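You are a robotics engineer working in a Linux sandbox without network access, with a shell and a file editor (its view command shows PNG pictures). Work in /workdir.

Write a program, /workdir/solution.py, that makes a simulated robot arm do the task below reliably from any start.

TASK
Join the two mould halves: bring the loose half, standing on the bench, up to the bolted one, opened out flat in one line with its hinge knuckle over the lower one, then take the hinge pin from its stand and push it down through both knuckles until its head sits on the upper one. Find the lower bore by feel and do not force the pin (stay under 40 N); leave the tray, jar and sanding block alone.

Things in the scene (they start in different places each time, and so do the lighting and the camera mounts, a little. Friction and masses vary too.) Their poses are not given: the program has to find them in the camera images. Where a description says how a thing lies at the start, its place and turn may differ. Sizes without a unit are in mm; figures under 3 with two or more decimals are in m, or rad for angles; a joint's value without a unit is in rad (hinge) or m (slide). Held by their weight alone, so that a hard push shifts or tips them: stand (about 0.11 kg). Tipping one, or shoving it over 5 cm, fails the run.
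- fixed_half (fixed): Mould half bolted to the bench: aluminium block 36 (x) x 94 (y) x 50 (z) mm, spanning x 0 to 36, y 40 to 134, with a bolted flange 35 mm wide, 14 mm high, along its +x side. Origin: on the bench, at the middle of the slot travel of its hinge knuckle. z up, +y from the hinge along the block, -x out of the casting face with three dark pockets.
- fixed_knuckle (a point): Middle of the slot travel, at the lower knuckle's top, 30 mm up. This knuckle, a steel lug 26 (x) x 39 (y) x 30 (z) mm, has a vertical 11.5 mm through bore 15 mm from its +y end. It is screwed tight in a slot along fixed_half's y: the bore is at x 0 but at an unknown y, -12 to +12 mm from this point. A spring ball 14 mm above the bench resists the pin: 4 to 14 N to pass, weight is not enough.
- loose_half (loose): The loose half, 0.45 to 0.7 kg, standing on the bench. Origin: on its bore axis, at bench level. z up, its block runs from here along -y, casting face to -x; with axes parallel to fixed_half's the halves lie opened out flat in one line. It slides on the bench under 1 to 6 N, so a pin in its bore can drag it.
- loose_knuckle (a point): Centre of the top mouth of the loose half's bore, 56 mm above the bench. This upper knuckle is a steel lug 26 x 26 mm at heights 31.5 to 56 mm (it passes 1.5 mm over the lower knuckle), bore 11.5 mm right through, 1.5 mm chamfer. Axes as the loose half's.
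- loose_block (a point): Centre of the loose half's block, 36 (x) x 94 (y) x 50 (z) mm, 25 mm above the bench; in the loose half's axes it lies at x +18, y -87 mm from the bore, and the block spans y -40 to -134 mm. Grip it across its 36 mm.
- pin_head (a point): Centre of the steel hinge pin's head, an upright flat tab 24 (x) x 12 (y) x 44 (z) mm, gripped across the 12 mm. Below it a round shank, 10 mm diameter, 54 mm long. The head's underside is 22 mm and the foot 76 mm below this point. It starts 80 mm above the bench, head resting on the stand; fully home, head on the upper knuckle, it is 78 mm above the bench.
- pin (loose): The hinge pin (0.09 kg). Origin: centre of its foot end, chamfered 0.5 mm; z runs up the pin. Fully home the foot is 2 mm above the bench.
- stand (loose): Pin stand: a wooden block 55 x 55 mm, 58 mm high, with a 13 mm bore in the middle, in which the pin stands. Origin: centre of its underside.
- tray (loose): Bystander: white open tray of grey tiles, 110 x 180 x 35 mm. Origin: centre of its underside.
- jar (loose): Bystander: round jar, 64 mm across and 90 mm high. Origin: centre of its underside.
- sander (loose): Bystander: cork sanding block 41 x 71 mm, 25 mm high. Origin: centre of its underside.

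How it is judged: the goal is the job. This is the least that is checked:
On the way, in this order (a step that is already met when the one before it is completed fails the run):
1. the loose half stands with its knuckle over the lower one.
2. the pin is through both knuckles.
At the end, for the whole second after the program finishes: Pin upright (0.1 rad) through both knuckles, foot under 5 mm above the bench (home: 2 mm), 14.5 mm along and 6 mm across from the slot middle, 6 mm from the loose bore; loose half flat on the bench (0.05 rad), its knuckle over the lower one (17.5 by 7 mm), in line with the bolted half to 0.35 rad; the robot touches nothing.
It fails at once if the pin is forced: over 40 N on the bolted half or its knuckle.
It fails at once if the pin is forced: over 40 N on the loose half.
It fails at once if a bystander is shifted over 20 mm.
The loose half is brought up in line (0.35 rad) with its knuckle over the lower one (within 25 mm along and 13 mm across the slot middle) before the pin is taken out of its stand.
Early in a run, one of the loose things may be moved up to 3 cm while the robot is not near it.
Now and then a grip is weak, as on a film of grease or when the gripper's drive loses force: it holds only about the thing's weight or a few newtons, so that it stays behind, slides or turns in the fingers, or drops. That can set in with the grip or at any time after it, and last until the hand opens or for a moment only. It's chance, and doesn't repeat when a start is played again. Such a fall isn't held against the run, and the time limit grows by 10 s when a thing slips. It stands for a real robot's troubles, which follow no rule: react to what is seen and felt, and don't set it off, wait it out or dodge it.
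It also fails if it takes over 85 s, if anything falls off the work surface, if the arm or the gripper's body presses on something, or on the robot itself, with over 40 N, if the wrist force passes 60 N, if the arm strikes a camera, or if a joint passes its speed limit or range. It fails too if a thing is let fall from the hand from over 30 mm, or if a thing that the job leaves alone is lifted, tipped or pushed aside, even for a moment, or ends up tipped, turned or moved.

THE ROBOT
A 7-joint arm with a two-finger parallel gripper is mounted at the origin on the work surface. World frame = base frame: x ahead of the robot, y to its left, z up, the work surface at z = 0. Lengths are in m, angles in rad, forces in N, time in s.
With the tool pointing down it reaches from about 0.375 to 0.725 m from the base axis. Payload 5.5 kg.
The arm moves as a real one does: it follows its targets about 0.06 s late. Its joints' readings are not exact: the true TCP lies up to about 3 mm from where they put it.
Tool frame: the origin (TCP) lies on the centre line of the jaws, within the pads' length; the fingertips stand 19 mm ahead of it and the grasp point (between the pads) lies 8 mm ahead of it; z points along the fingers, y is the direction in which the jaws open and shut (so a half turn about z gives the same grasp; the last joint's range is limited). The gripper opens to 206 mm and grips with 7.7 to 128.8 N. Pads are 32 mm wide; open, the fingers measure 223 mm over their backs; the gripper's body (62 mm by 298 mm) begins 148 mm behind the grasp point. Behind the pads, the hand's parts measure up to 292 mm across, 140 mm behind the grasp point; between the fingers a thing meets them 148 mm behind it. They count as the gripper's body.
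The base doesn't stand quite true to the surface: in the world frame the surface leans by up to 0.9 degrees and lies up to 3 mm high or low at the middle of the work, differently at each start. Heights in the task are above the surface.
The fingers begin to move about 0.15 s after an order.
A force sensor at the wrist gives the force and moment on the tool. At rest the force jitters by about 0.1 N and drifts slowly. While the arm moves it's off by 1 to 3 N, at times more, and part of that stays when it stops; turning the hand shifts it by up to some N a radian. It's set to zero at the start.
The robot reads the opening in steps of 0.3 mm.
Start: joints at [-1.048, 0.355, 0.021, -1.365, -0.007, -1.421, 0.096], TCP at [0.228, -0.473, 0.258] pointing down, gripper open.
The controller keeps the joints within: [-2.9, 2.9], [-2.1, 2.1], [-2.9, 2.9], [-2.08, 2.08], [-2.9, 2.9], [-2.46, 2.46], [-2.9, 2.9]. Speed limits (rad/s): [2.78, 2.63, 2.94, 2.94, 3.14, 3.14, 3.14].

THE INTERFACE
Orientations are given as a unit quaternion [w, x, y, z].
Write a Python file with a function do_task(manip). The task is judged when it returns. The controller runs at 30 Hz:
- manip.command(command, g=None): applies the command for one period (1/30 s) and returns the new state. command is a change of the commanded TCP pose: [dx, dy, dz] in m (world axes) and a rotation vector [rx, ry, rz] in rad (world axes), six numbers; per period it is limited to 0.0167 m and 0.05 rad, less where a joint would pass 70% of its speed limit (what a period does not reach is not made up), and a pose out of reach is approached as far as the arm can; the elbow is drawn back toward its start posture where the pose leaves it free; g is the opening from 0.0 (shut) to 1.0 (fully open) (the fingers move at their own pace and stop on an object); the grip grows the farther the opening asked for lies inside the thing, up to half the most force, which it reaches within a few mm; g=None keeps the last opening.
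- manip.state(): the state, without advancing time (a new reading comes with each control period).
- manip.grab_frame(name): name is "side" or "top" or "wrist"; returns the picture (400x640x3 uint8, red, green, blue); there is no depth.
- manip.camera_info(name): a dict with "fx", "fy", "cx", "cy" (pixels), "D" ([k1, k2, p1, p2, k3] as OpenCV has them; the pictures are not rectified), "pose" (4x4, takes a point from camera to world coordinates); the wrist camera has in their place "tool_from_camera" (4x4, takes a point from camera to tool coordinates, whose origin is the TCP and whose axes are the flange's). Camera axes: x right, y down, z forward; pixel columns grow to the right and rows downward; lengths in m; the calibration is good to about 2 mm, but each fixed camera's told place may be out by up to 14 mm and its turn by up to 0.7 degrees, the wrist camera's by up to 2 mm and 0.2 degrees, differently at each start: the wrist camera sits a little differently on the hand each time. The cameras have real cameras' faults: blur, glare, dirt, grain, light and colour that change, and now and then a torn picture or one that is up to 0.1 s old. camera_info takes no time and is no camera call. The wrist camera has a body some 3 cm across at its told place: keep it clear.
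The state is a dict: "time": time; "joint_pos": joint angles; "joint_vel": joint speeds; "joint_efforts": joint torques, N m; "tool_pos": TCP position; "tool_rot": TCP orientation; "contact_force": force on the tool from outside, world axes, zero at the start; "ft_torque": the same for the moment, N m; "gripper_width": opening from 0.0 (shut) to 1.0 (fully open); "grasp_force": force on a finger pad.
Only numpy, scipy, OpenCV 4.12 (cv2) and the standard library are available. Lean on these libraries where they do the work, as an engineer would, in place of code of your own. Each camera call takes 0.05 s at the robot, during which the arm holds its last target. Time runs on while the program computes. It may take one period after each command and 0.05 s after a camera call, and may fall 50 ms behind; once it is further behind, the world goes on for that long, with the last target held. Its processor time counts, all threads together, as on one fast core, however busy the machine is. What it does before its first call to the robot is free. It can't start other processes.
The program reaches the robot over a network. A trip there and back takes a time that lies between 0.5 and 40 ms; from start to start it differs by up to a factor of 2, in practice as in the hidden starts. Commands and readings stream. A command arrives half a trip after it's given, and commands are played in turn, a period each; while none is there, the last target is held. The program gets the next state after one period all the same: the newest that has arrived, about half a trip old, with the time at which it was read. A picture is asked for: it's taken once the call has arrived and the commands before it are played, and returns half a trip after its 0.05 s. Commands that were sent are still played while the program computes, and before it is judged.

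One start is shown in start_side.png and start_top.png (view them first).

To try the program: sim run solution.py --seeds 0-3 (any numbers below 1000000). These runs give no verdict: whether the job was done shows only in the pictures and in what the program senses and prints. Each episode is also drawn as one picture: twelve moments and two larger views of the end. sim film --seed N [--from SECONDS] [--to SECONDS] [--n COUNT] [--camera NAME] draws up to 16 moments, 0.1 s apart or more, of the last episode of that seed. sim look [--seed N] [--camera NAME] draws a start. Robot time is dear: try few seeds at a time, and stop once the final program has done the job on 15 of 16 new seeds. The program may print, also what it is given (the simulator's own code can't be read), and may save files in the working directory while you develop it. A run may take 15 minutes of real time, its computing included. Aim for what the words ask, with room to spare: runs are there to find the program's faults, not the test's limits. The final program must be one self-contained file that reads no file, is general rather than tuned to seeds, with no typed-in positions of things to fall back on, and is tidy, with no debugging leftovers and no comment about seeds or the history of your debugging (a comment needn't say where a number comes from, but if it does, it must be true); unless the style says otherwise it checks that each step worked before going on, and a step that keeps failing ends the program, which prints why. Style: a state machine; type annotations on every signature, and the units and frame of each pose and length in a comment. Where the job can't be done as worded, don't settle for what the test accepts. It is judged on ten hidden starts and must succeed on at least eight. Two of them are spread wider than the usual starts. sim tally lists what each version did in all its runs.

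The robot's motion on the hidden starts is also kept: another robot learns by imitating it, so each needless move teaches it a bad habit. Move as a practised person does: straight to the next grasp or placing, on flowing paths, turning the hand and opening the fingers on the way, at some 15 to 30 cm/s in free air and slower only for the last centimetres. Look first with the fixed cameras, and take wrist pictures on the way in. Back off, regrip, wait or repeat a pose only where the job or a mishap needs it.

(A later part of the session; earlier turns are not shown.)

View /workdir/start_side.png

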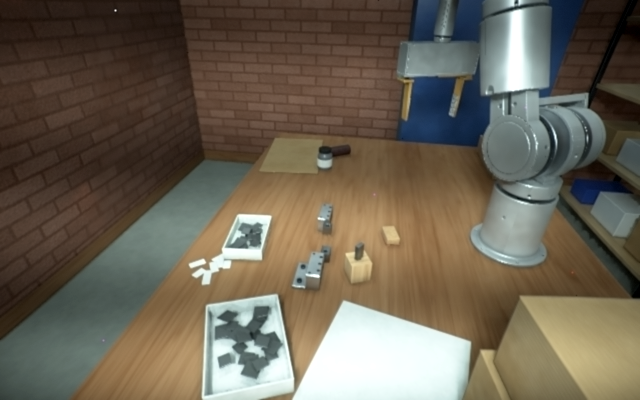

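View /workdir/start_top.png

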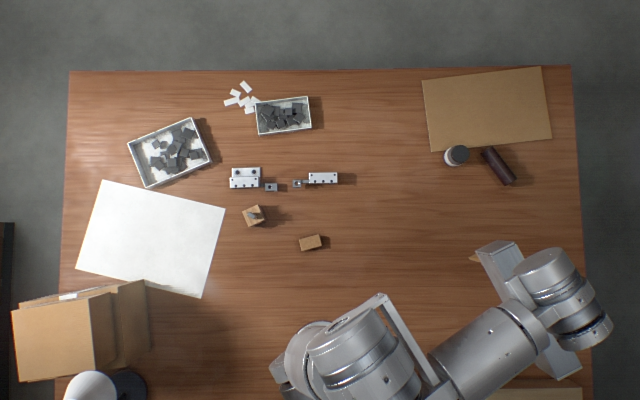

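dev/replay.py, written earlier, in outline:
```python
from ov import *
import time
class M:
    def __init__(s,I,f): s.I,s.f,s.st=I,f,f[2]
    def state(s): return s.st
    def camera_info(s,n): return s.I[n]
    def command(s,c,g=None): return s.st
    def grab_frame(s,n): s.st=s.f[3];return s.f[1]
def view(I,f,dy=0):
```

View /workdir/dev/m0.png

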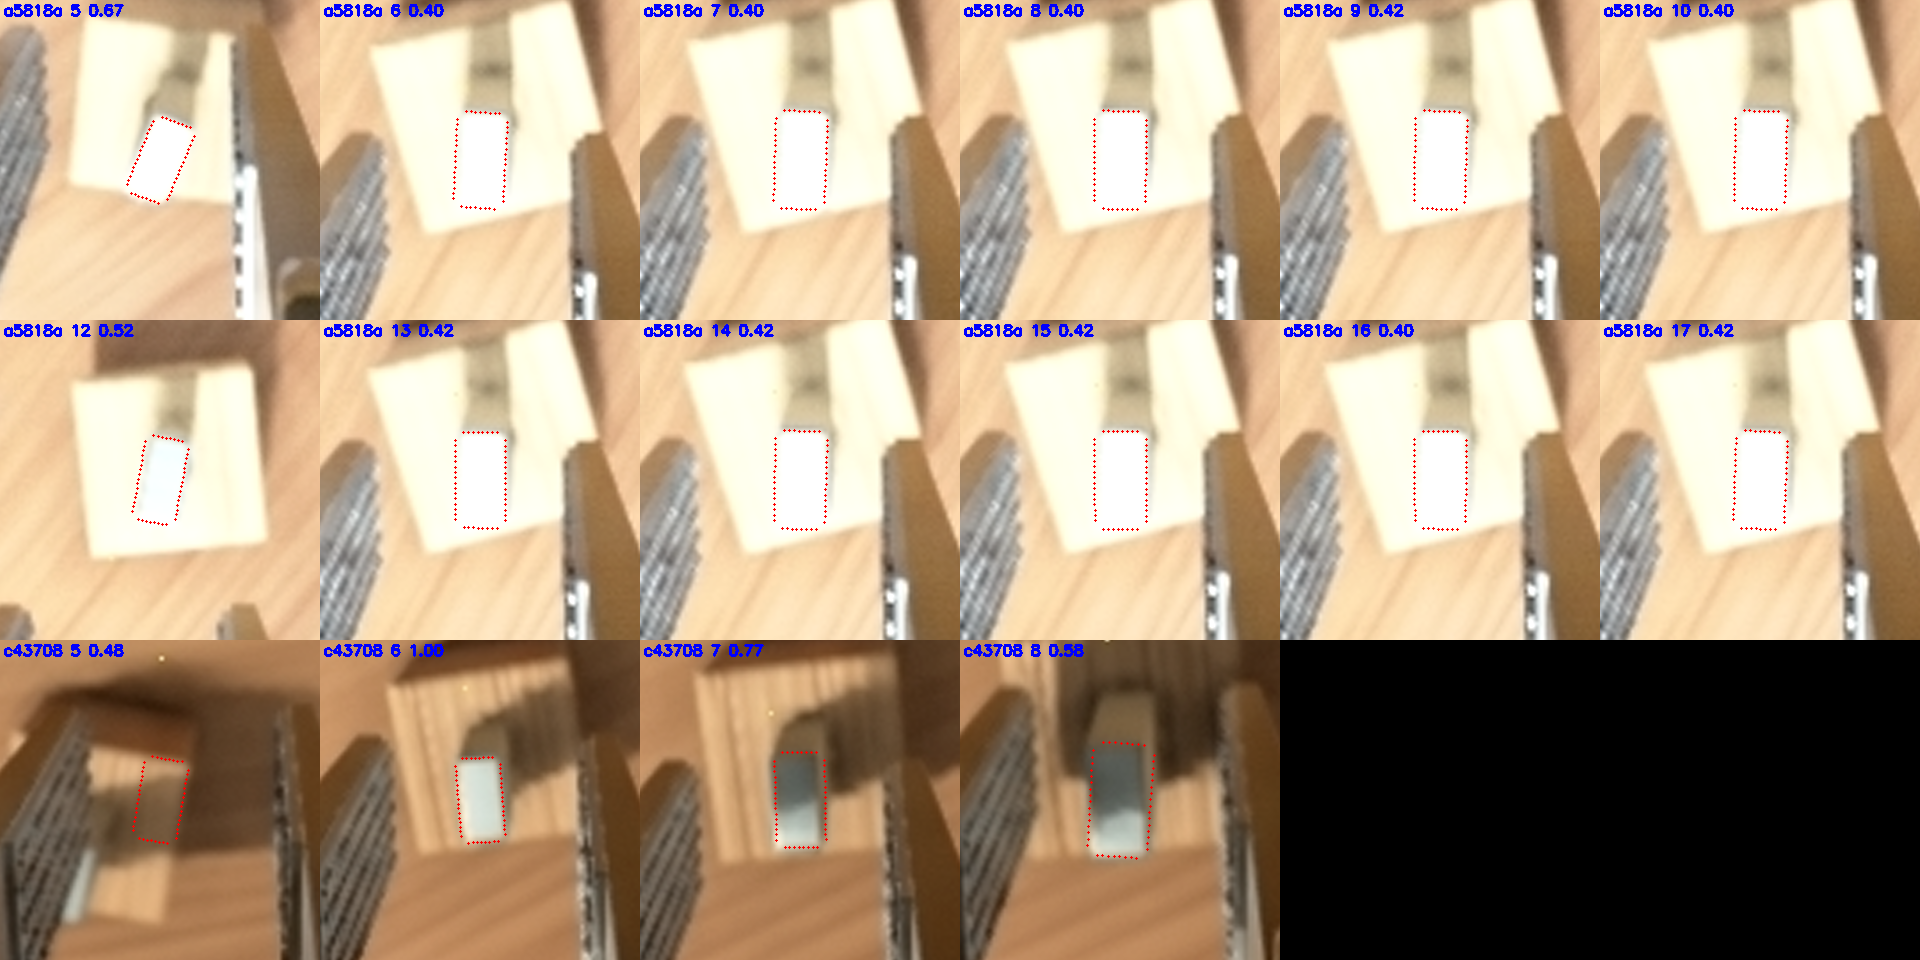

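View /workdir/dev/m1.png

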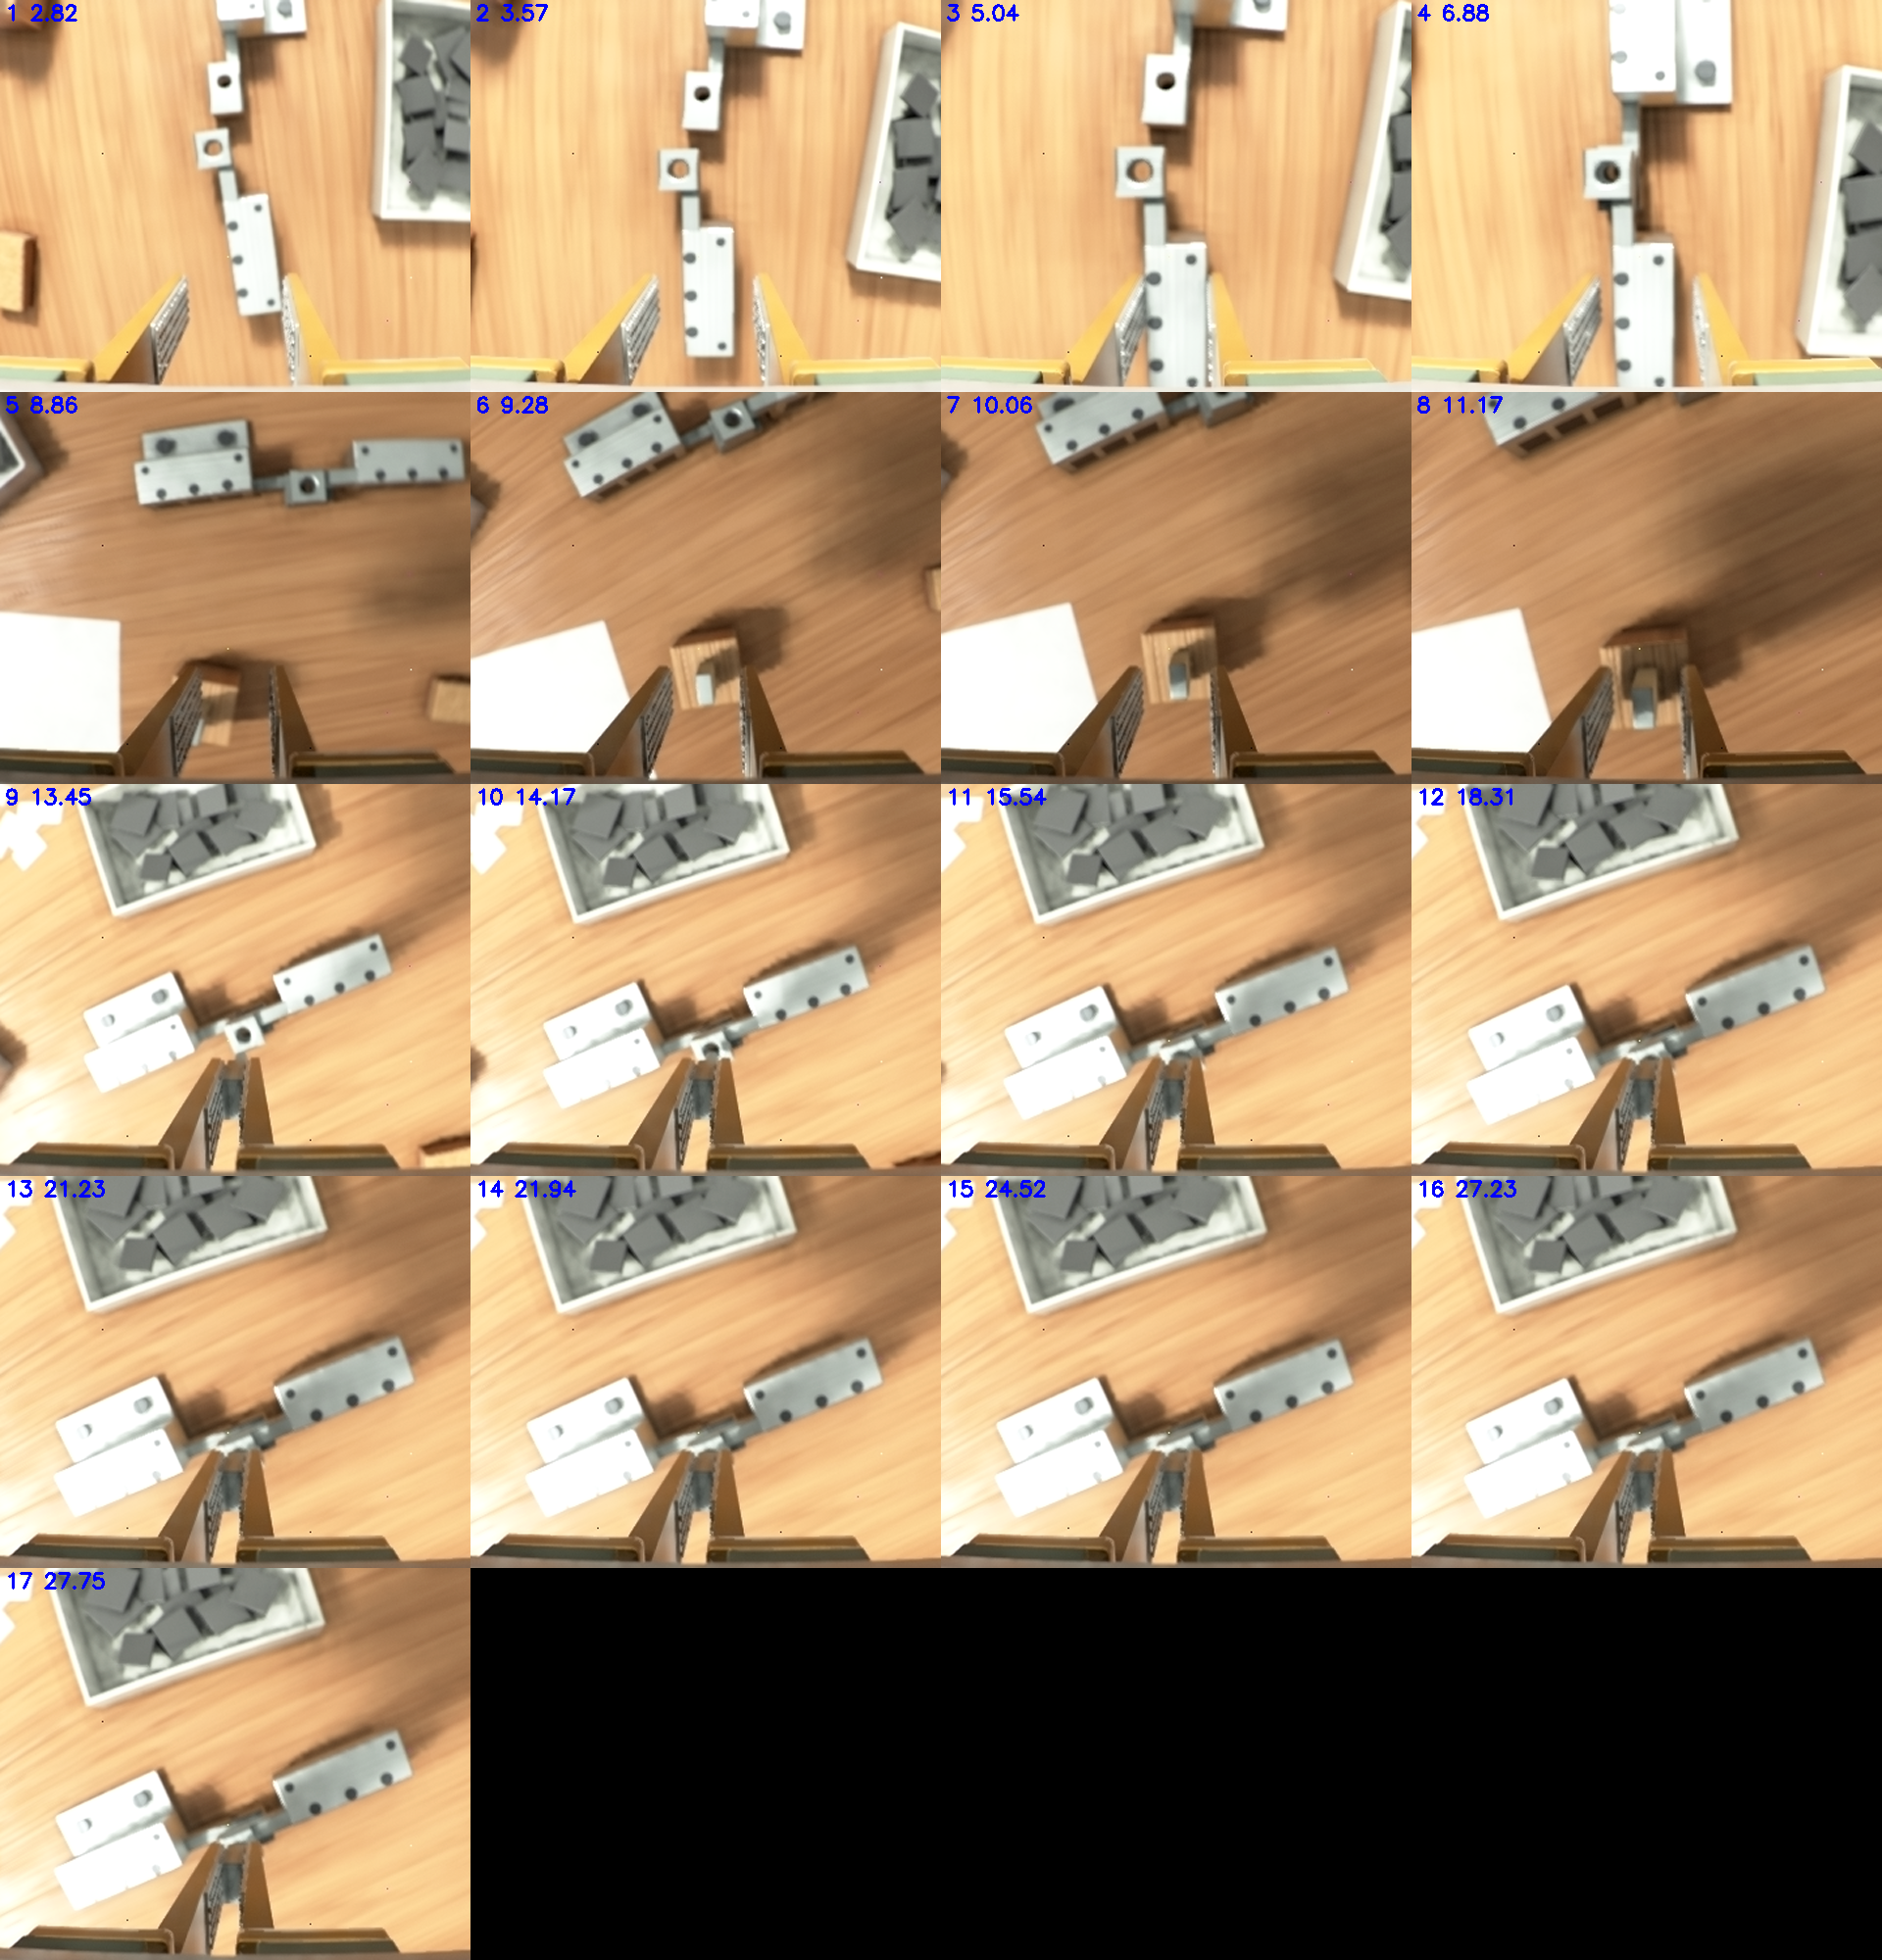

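```bash
cd /workdir/dev && python3 - <<'E'
from replay import *
np.set_printoptions(precision=2,suppress=True,linewidth=200)
k='c43708';I,fr,log=load(k)
L=S.Pose(np.array([560.5,128.3,3.7])*1e-3,-.061);F=S.Pose(np.array([562.3,131.9,3.7])*1e-3,-.05)
for i in range(4,18):
    v,a=view(I,fr[i],-.0021)
    l,f=v.fit([(S.LOOSE,S.search_near(v,S.LOOSE,L,.02,.06)),(S.FIXED,S.search_near(v,S.FIXED,F,.02))],.004,.009)
    print(i,fmt(l),'|',fmt(f),'rel',f.to_local(l.pos)[:2]*1e3,'hand',a.pictured[:3]*1e3,'bore-hand',S.turned(l.pos-a.pictured[:3],-a.pictured[3])[:2]*1e3)
for i in range(1,4):
    v,a=view(I,fr[i],-.0021)
    f,g=v.fit([(S.FIXED,S.search_near(v,S.FIXED,F,.02)),(S.LOWER_LUG,S.search_near(v,S.LOWER_LUG,F,.02))],.002)
    print(i,fmt(f),fmt(g),f.to_local(g.pos)*1e3)
import glob
print()
for fn in sorted(glob.glob('data/ev_*.pkl')):
    k=fn[8:-4];I,fr,log=load(k);o=[]
    for e in events(k):
        if e[0]=='fit' and e[2][0][0]=='tab':
            v=mkview(I,fr,e[1],e[3],e[4],e[5]);p=S.Pose(**e[2][0][2])
            r=S.search(v,S.STAND,p.pos,np.full(2,.004),np.arange(18)*np.pi/36,.001);st,=v.fit([(S.STAND,r)],.02)
            o.append('%d:%.2f/%.2f/%.2f(%.1f)'%(e[1],e[2][0][1]['score'],p.score,st.score,S.level_distance(st.pos,p.pos)*1e3))
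    print(k,' '.join(o))
E
```

```text
4 [559.24 129.16   3.16] -0.062 s0.77 | [561.77 132.17   3.15] -0.039 s0.71 rel [-2.42 -3.1 ] hand [574.59  52.79  61.35] bore-hand [75.27 20.09]
5 [559.51 128.66   2.17] -0.069 s0.79 | [562.35 132.31   2.14] -0.050 s0.79 rel [-2.66 -3.79] hand [433.04 202.04 182.22] bore-hand [136.4  -52.67]
6 [561.38 128.93   1.79] -0.121 s0.55 | [564.53 131.43   1.78] -0.044 s0.85 rel [-3.04 -2.63] hand [402.9  233.34 182.41] bore-hand [189.18 -15.06]
7 [550.47 137.54   1.35] -0.023 s0.31 | [565.15 131.97   1.33] -0.039 s0.93 rel [-14.88   5.  ] hand [391.27 244.87 149.57] bore-hand [190.18 -26.37]
8 [548.27 140.87   2.  ] -0.016 s0.19 | [565.31 132.01   1.99] -0.037 s0.94 rel [-17.35   8.22] hand [390.7  245.03  94.97] bore-hand [187.07 -26.13]
9 [560.6  128.32   3.77] -0.061 s0.91 | [562.4  131.8    3.77] -0.038 s0.58 rel [-1.67 -3.54] hand [551.42 133.34 180.39] bore-hand [10.44 -0.49]
10 [560.91 128.18   3.15] -0.065 s0.81 | [561.23 132.15   3.15] -0.063 s0.59 rel [-0.08 -3.98] hand [559.34 128.45 158.38] bore-hand [1.54 0.44]
11 [560.79 128.18   2.79] -0.062 s0.80 | [561.   132.3    2.79] -0.066 s0.55 rel [ 0.07 -4.13] hand [560.6  128.37 136.33] bore-hand [ 0.26 -0.09]
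12 [559.95 130.11   2.98] -0.054 s0.78 | [562.81 130.45   2.99] -0.042 s0.56 rel [-2.84 -0.46] hand [559.48 130.3  120.92] bore-hand [0.51 0.03]
13 [558.95 130.27   2.88] -0.046 s0.78 | [562.23 130.7    2.88] -0.048 s0.57 rel [-3.26 -0.59] hand [558.93 130.41 119.1 ] bore-hand [ 0.07 -0.12]
14 [558.87 130.14   2.19] -0.046 s0.85 | [562.26 130.83   2.19] -0.044 s0.54 rel [-3.36 -0.83] hand [559.75 129.57 121.51] bore-hand [-1.04  0.13]
15 [559.72 130.12   2.8 ] -0.052 s0.78 | [562.72 130.41   2.8 ] -0.043 s0.57 rel [-2.98 -0.42] hand [559.89 129.1  121.02] bore-hand [-0.6   0.85]
16 [559.49 129.88   2.9 ] -0.050 s0.78 | [562.25 130.63   2.9 ] -0.050 s0.58 rel [-2.72 -0.88] hand [559.57 128.67 119.09] bore-hand [-0.6   1.05]
17 [558.34 129.52   2.69] -0.042 s0.81 | [562.09 130.4    2.7 ] -0.042 s0.55 rel [-3.71 -1.04] hand [559.79 128.7  120.95] bore-hand [-1.67  0.1 ]
1 [557.6  135.16   3.59] -0.116 s0.67 [561.12 130.89   3.59] -0.071 s0.89 [ 4.   -3.84  0.  ]
2 [559.34 133.24   3.61] -0.096 s0.79 [561.38 129.99   3.61] -0.083 s0.80 [ 2.34 -3.04  0.  ]
3 [559.84 129.27   3.57] -0.047 s0.24 [561.17 130.16   3.57] -0.077 s0.73 [1.29 0.96 0.  ]

0214a8 6:0.66/0.83/0.92(1.3) 7:0.65/0.73/0.96(0.5) 8:0.36/0.81/0.59(6.2)
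08aa81b 11:0.73/0.81/1.00(0.9) 12:0.62/0.83/0.90(0.7) 13:0.32/0.81/0.81(0.8)
5f722a 5:0.37/1.00/0.90(1.3) 6:0.63/0.88/0.94(1.0) 7:0.43/0.83/0.88(1.0)
7b5a88 5:0.51/0.93/0.86(3.5) 6:0.86/0.77/0.76(4.8) 7:0.79/0.92/0.79(6.2)
93cdb3 7:0.74/0.48/0.95(1.5) 8:0.71/0.65/1.00(1.1) 9:0.76/0.62/0.96(1.8) 10:0.78/0.73/0.83(1.4)
a5818a 5:0.52/0.67/0.89(0.3) 6:0.50/0.40/0.96(1.6) 7:0.46/0.40/0.98(1.9) 8:0.47/0.40/0.95(1.4) 9:0.47/0.42/0.95(1.8) 10:0.47/0.40/0.98(1.9) 12:0.61/0.52/0.93(1.8) 13:0.48/0.42/0.96(1.5) 14:0.49/0.42/0.96(1.6) 15:0.47/0.42/0.98(1.8) 16:0.47/0.40/0.93(1.8) 17:0.47/0.42/0.96(1.7)
abc356a 6:0.86/0.88/1.00(0.6) 7:0.65/0.79/0.98(1.1) 8:0.50/0.79/0.89(1.9) 9:0.83/0.92/1.00(1.6) 10:0.71/0.92/0.98(1.1) 11:0.46/0.67/0.89(2.5)
afd94e 5:0.87/0.90/0.98(0.3) 6:0.64/0.69/0.95(0.8) 7:0.44/0.75/0.89(0.6)
c43708 5:0.34/0.48/0.45(6.0) 6:0.74/1.00/0.98(0.7) 7:0.73/0.77/0.91(1.4) 8:0.37/0.58/0.88(1.0)
dfb932 5:0.71/0.46/0.73(2.5) 6:0.47/0.85/0.98(1.9) 7:0.48/0.62/0.92(2.0)
e83226c 5:0.28/0.00/0.52(8.2) 6:0.73/0.81/0.91(1.1) 7:0.69/0.79/0.83(2.5) 8:0.65/0.83/0.87(0.7) 9:0.40/0.94/0.85(1.3)
eb8137 5:0.26/0.33/0.39(6.1) 6:0.76/0.75/1.00(2.8) 7:0.72/0.69/0.93(1.3) 8:0.43/0.81/1.00(1.1)
f981ae 5:0.67/0.90/0.92(1.3) 6:0.67/0.85/0.95(0.7) 7:0.51/0.60/0.95(0.2)
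```

```bash
cd /workdir/dev && cat > glare.py <<'E'
from replay import *
import glob,collections
R=collections.defaultdict(list);rng=np.random.default_rng(0);w=[]
def spoil(im,kind,c):
    f=im.astype(np.float32)
    if kind=='gain': f=f*1.5
    if kind=='dark': f=f*.35+rng.normal(0,3,f.shape)
    if kind=='veil':
        y,x=np.mgrid[:400,:640];f=f+(120*np.exp(-((x-c[0]-20)**2+(y-c[1])**2)/2/90**2))[...,None]
    return np.uint8(np.clip(f,0,255))
for fn in sorted(glob.glob('data/ev_*.pkl')):
    k=fn[8:-4];I,fr,log=load(k)
    if k in('eb8137','7b5a88'): continue
    for e in events(k):
        if e[0]!='fit' or fr[e[1]][0]!='wrist' or len(e[2])>1: continue
        n=e[2][0][0]
        if n not in('L','lug','tab'): continue
        ref=S.Pose(**e[2][0][2])
        if n=='tab' and e[2][0][1]['score']+ref.score<.85: continue
        for kind in('none','gain','dark','veil','false'):
            f=list(fr[e[1]]);v0=mkview(I,fr,e[1],e[3],e[4],e[5])
            f[1]=spoil(f[1],kind,v0.project(ref.to_world(SH[n].points)).mean(0))
            v=mkview(I,{e[1]:f},e[1],e[3],e[4],e[5])
            g=ref if kind!='false' else S.replace(ref,pos=ref.pos+S.turned([rng.choice([-.09,.09]),0.02,0],ref.yaw))
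            if n=='tab':
                r=S.search_pin(v,g.pos,np.full(2,.04),.0015)[0];p,=v.fit([(S.TAB,r)],1e-4)
                st,=v.fit([(S.STAND,S.search(v,S.STAND,p.pos,np.full(2,.004),np.arange(18)*np.pi/36,.001))],.02);sc=(r.score+p.score+st.score)/3
            else:
                r=S.search_near(v,SH[n],g,.045,.2 if n=='L' else 0);p,=v.fit([(SH[n],r)],.003 if n=='L' else .001);sc=(r.score+p.score)/2
            R[n,kind].append((sc,p.score,S.level_distance(p.pos,ref.pos)*1e3))
            if n=='L' and e[1]==3 and len(w)<12 and kind in('gain','veil'): w.append(crop(f[1],v,[],(300,190),120,txt='%.2f'%sc))
np.set_printoptions(precision=2)
for key,a in R.items():
    a=np.array(a);print(key,len(a),'mean score pct 0/10/50/100',np.percentile(a[:,0],[0,10,50,100]),'fit',np.percentile(a[:,1],[0,10,50]),'err 50/90/100',np.percentile(a[:,2],[50,90,100]), 'wrong:',a[(a[:,2]>4),0].round(2) if key[1]!='false' else np.sort(a[:,0])[-4:])
sheet(w)
E
python3 glare.py
```

View /workdir/dev/m0.png

```text
('L', 'none') 50 mean score pct 0/10/50/100 [0.63 0.66 0.78 0.94] fit [0.6  0.74 0.83] err 50/90/100 [0.06 0.22 0.46] wrong: []
('L', 'gain') 50 mean score pct 0/10/50/100 [0.28 0.63 0.77 0.93] fit [0.19 0.69 0.84] err 50/90/100 [0.18 0.84 5.23] wrong: [0.5]
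('L', 'dark') 50 mean score pct 0/10/50/100 [0.6  0.66 0.77 0.91] fit [0.57 0.74 0.82] err 50/90/100 [0.11 0.33 0.5 ] wrong: []
('L', 'veil') 50 mean score pct 0/10/50/100 [0.18 0.54 0.72 0.9 ] fit [0.11 0.53 0.78] err 50/90/100 [0.32 1.22 6.19] wrong: [0.38]
('L', 'false') 50 mean score pct 0/10/50/100 [0.04 0.08 0.13 0.29] fit [0.   0.03 0.12] err 50/90/100 [110.74 141.28 151.4 ] wrong: [0.24 0.26 0.28 0.29]
('lug', 'none') 14 mean score pct 0/10/50/100 [0.16 0.65 0.8  0.87] fit [0.06 0.58 0.74] err 50/90/100 [0.05 0.88 0.91] wrong: []
('lug', 'gain') 14 mean score pct 0/10/50/100 [0.28 0.54 0.78 0.89] fit [0.3  0.41 0.77] err 50/90/100 [ 0.71  1.39 32.86] wrong: [0.28]
('lug', 'dark') 14 mean score pct 0/10/50/100 [0.15 0.65 0.8  0.88] fit [0.09 0.66 0.76] err 50/90/100 [0.13 0.98 2.27] wrong: []
('lug', 'veil') 14 mean score pct 0/10/50/100 [0.2  0.31 0.66 0.83] fit [0.16 0.22 0.63] err 50/90/100 [ 1.43  3.92 32.96] wrong: [0.26 0.41]
('lug', 'false') 14 mean score pct 0/10/50/100 [0.07 0.09 0.16 0.5 ] fit [0.02 0.04 0.1 ] err 50/90/100 [ 92.57 114.83 130.75] wrong: [0.23 0.25 0.29 0.5 ]
('tab', 'none') 47 mean score pct 0/10/50/100 [0.52 0.62 0.78 0.93] fit [0.4  0.4  0.75] err 50/90/100 [0.05 1.55 3.38] wrong: []
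('tab', 'gain') 47 mean score pct 0/10/50/100 [0.31 0.35 0.71 0.9 ] fit [0.21 0.31 0.69] err 50/90/100 [ 0.94 34.75 35.4 ] wrong: [0.53 0.42 0.36 0.36 0.34 0.36 0.33 0.34 0.36 0.37 0.31 0.33 0.36 0.37 0.39]
('tab', 'dark') 47 mean score pct 0/10/50/100 [0.46 0.57 0.67 0.88] fit [0.29 0.33 0.71] err 50/90/100 [0.19 1.23 2.17] wrong: []
('tab', 'veil') 47 mean score pct 0/10/50/100 [0.26 0.34 0.58 0.86] fit [0.15 0.3  0.48] err 50/90/100 [ 1.13 35.43 39.74] wrong: [0.37 0.3  0.34 0.43 0.26 0.38 0.36 0.33 0.37 0.35 0.34 0.35 0.34 0.35 0.35 0.34 0.69 0.31 0.34]
('tab', 'false') 47 mean score pct 0/10/50/100 [0.14 0.19 0.26 0.53] fit [0.   0.   0.12] err 50/90/100 [ 65.19 107.21 142.99] wrong: [0.4  0.41 0.44 0.53]
```

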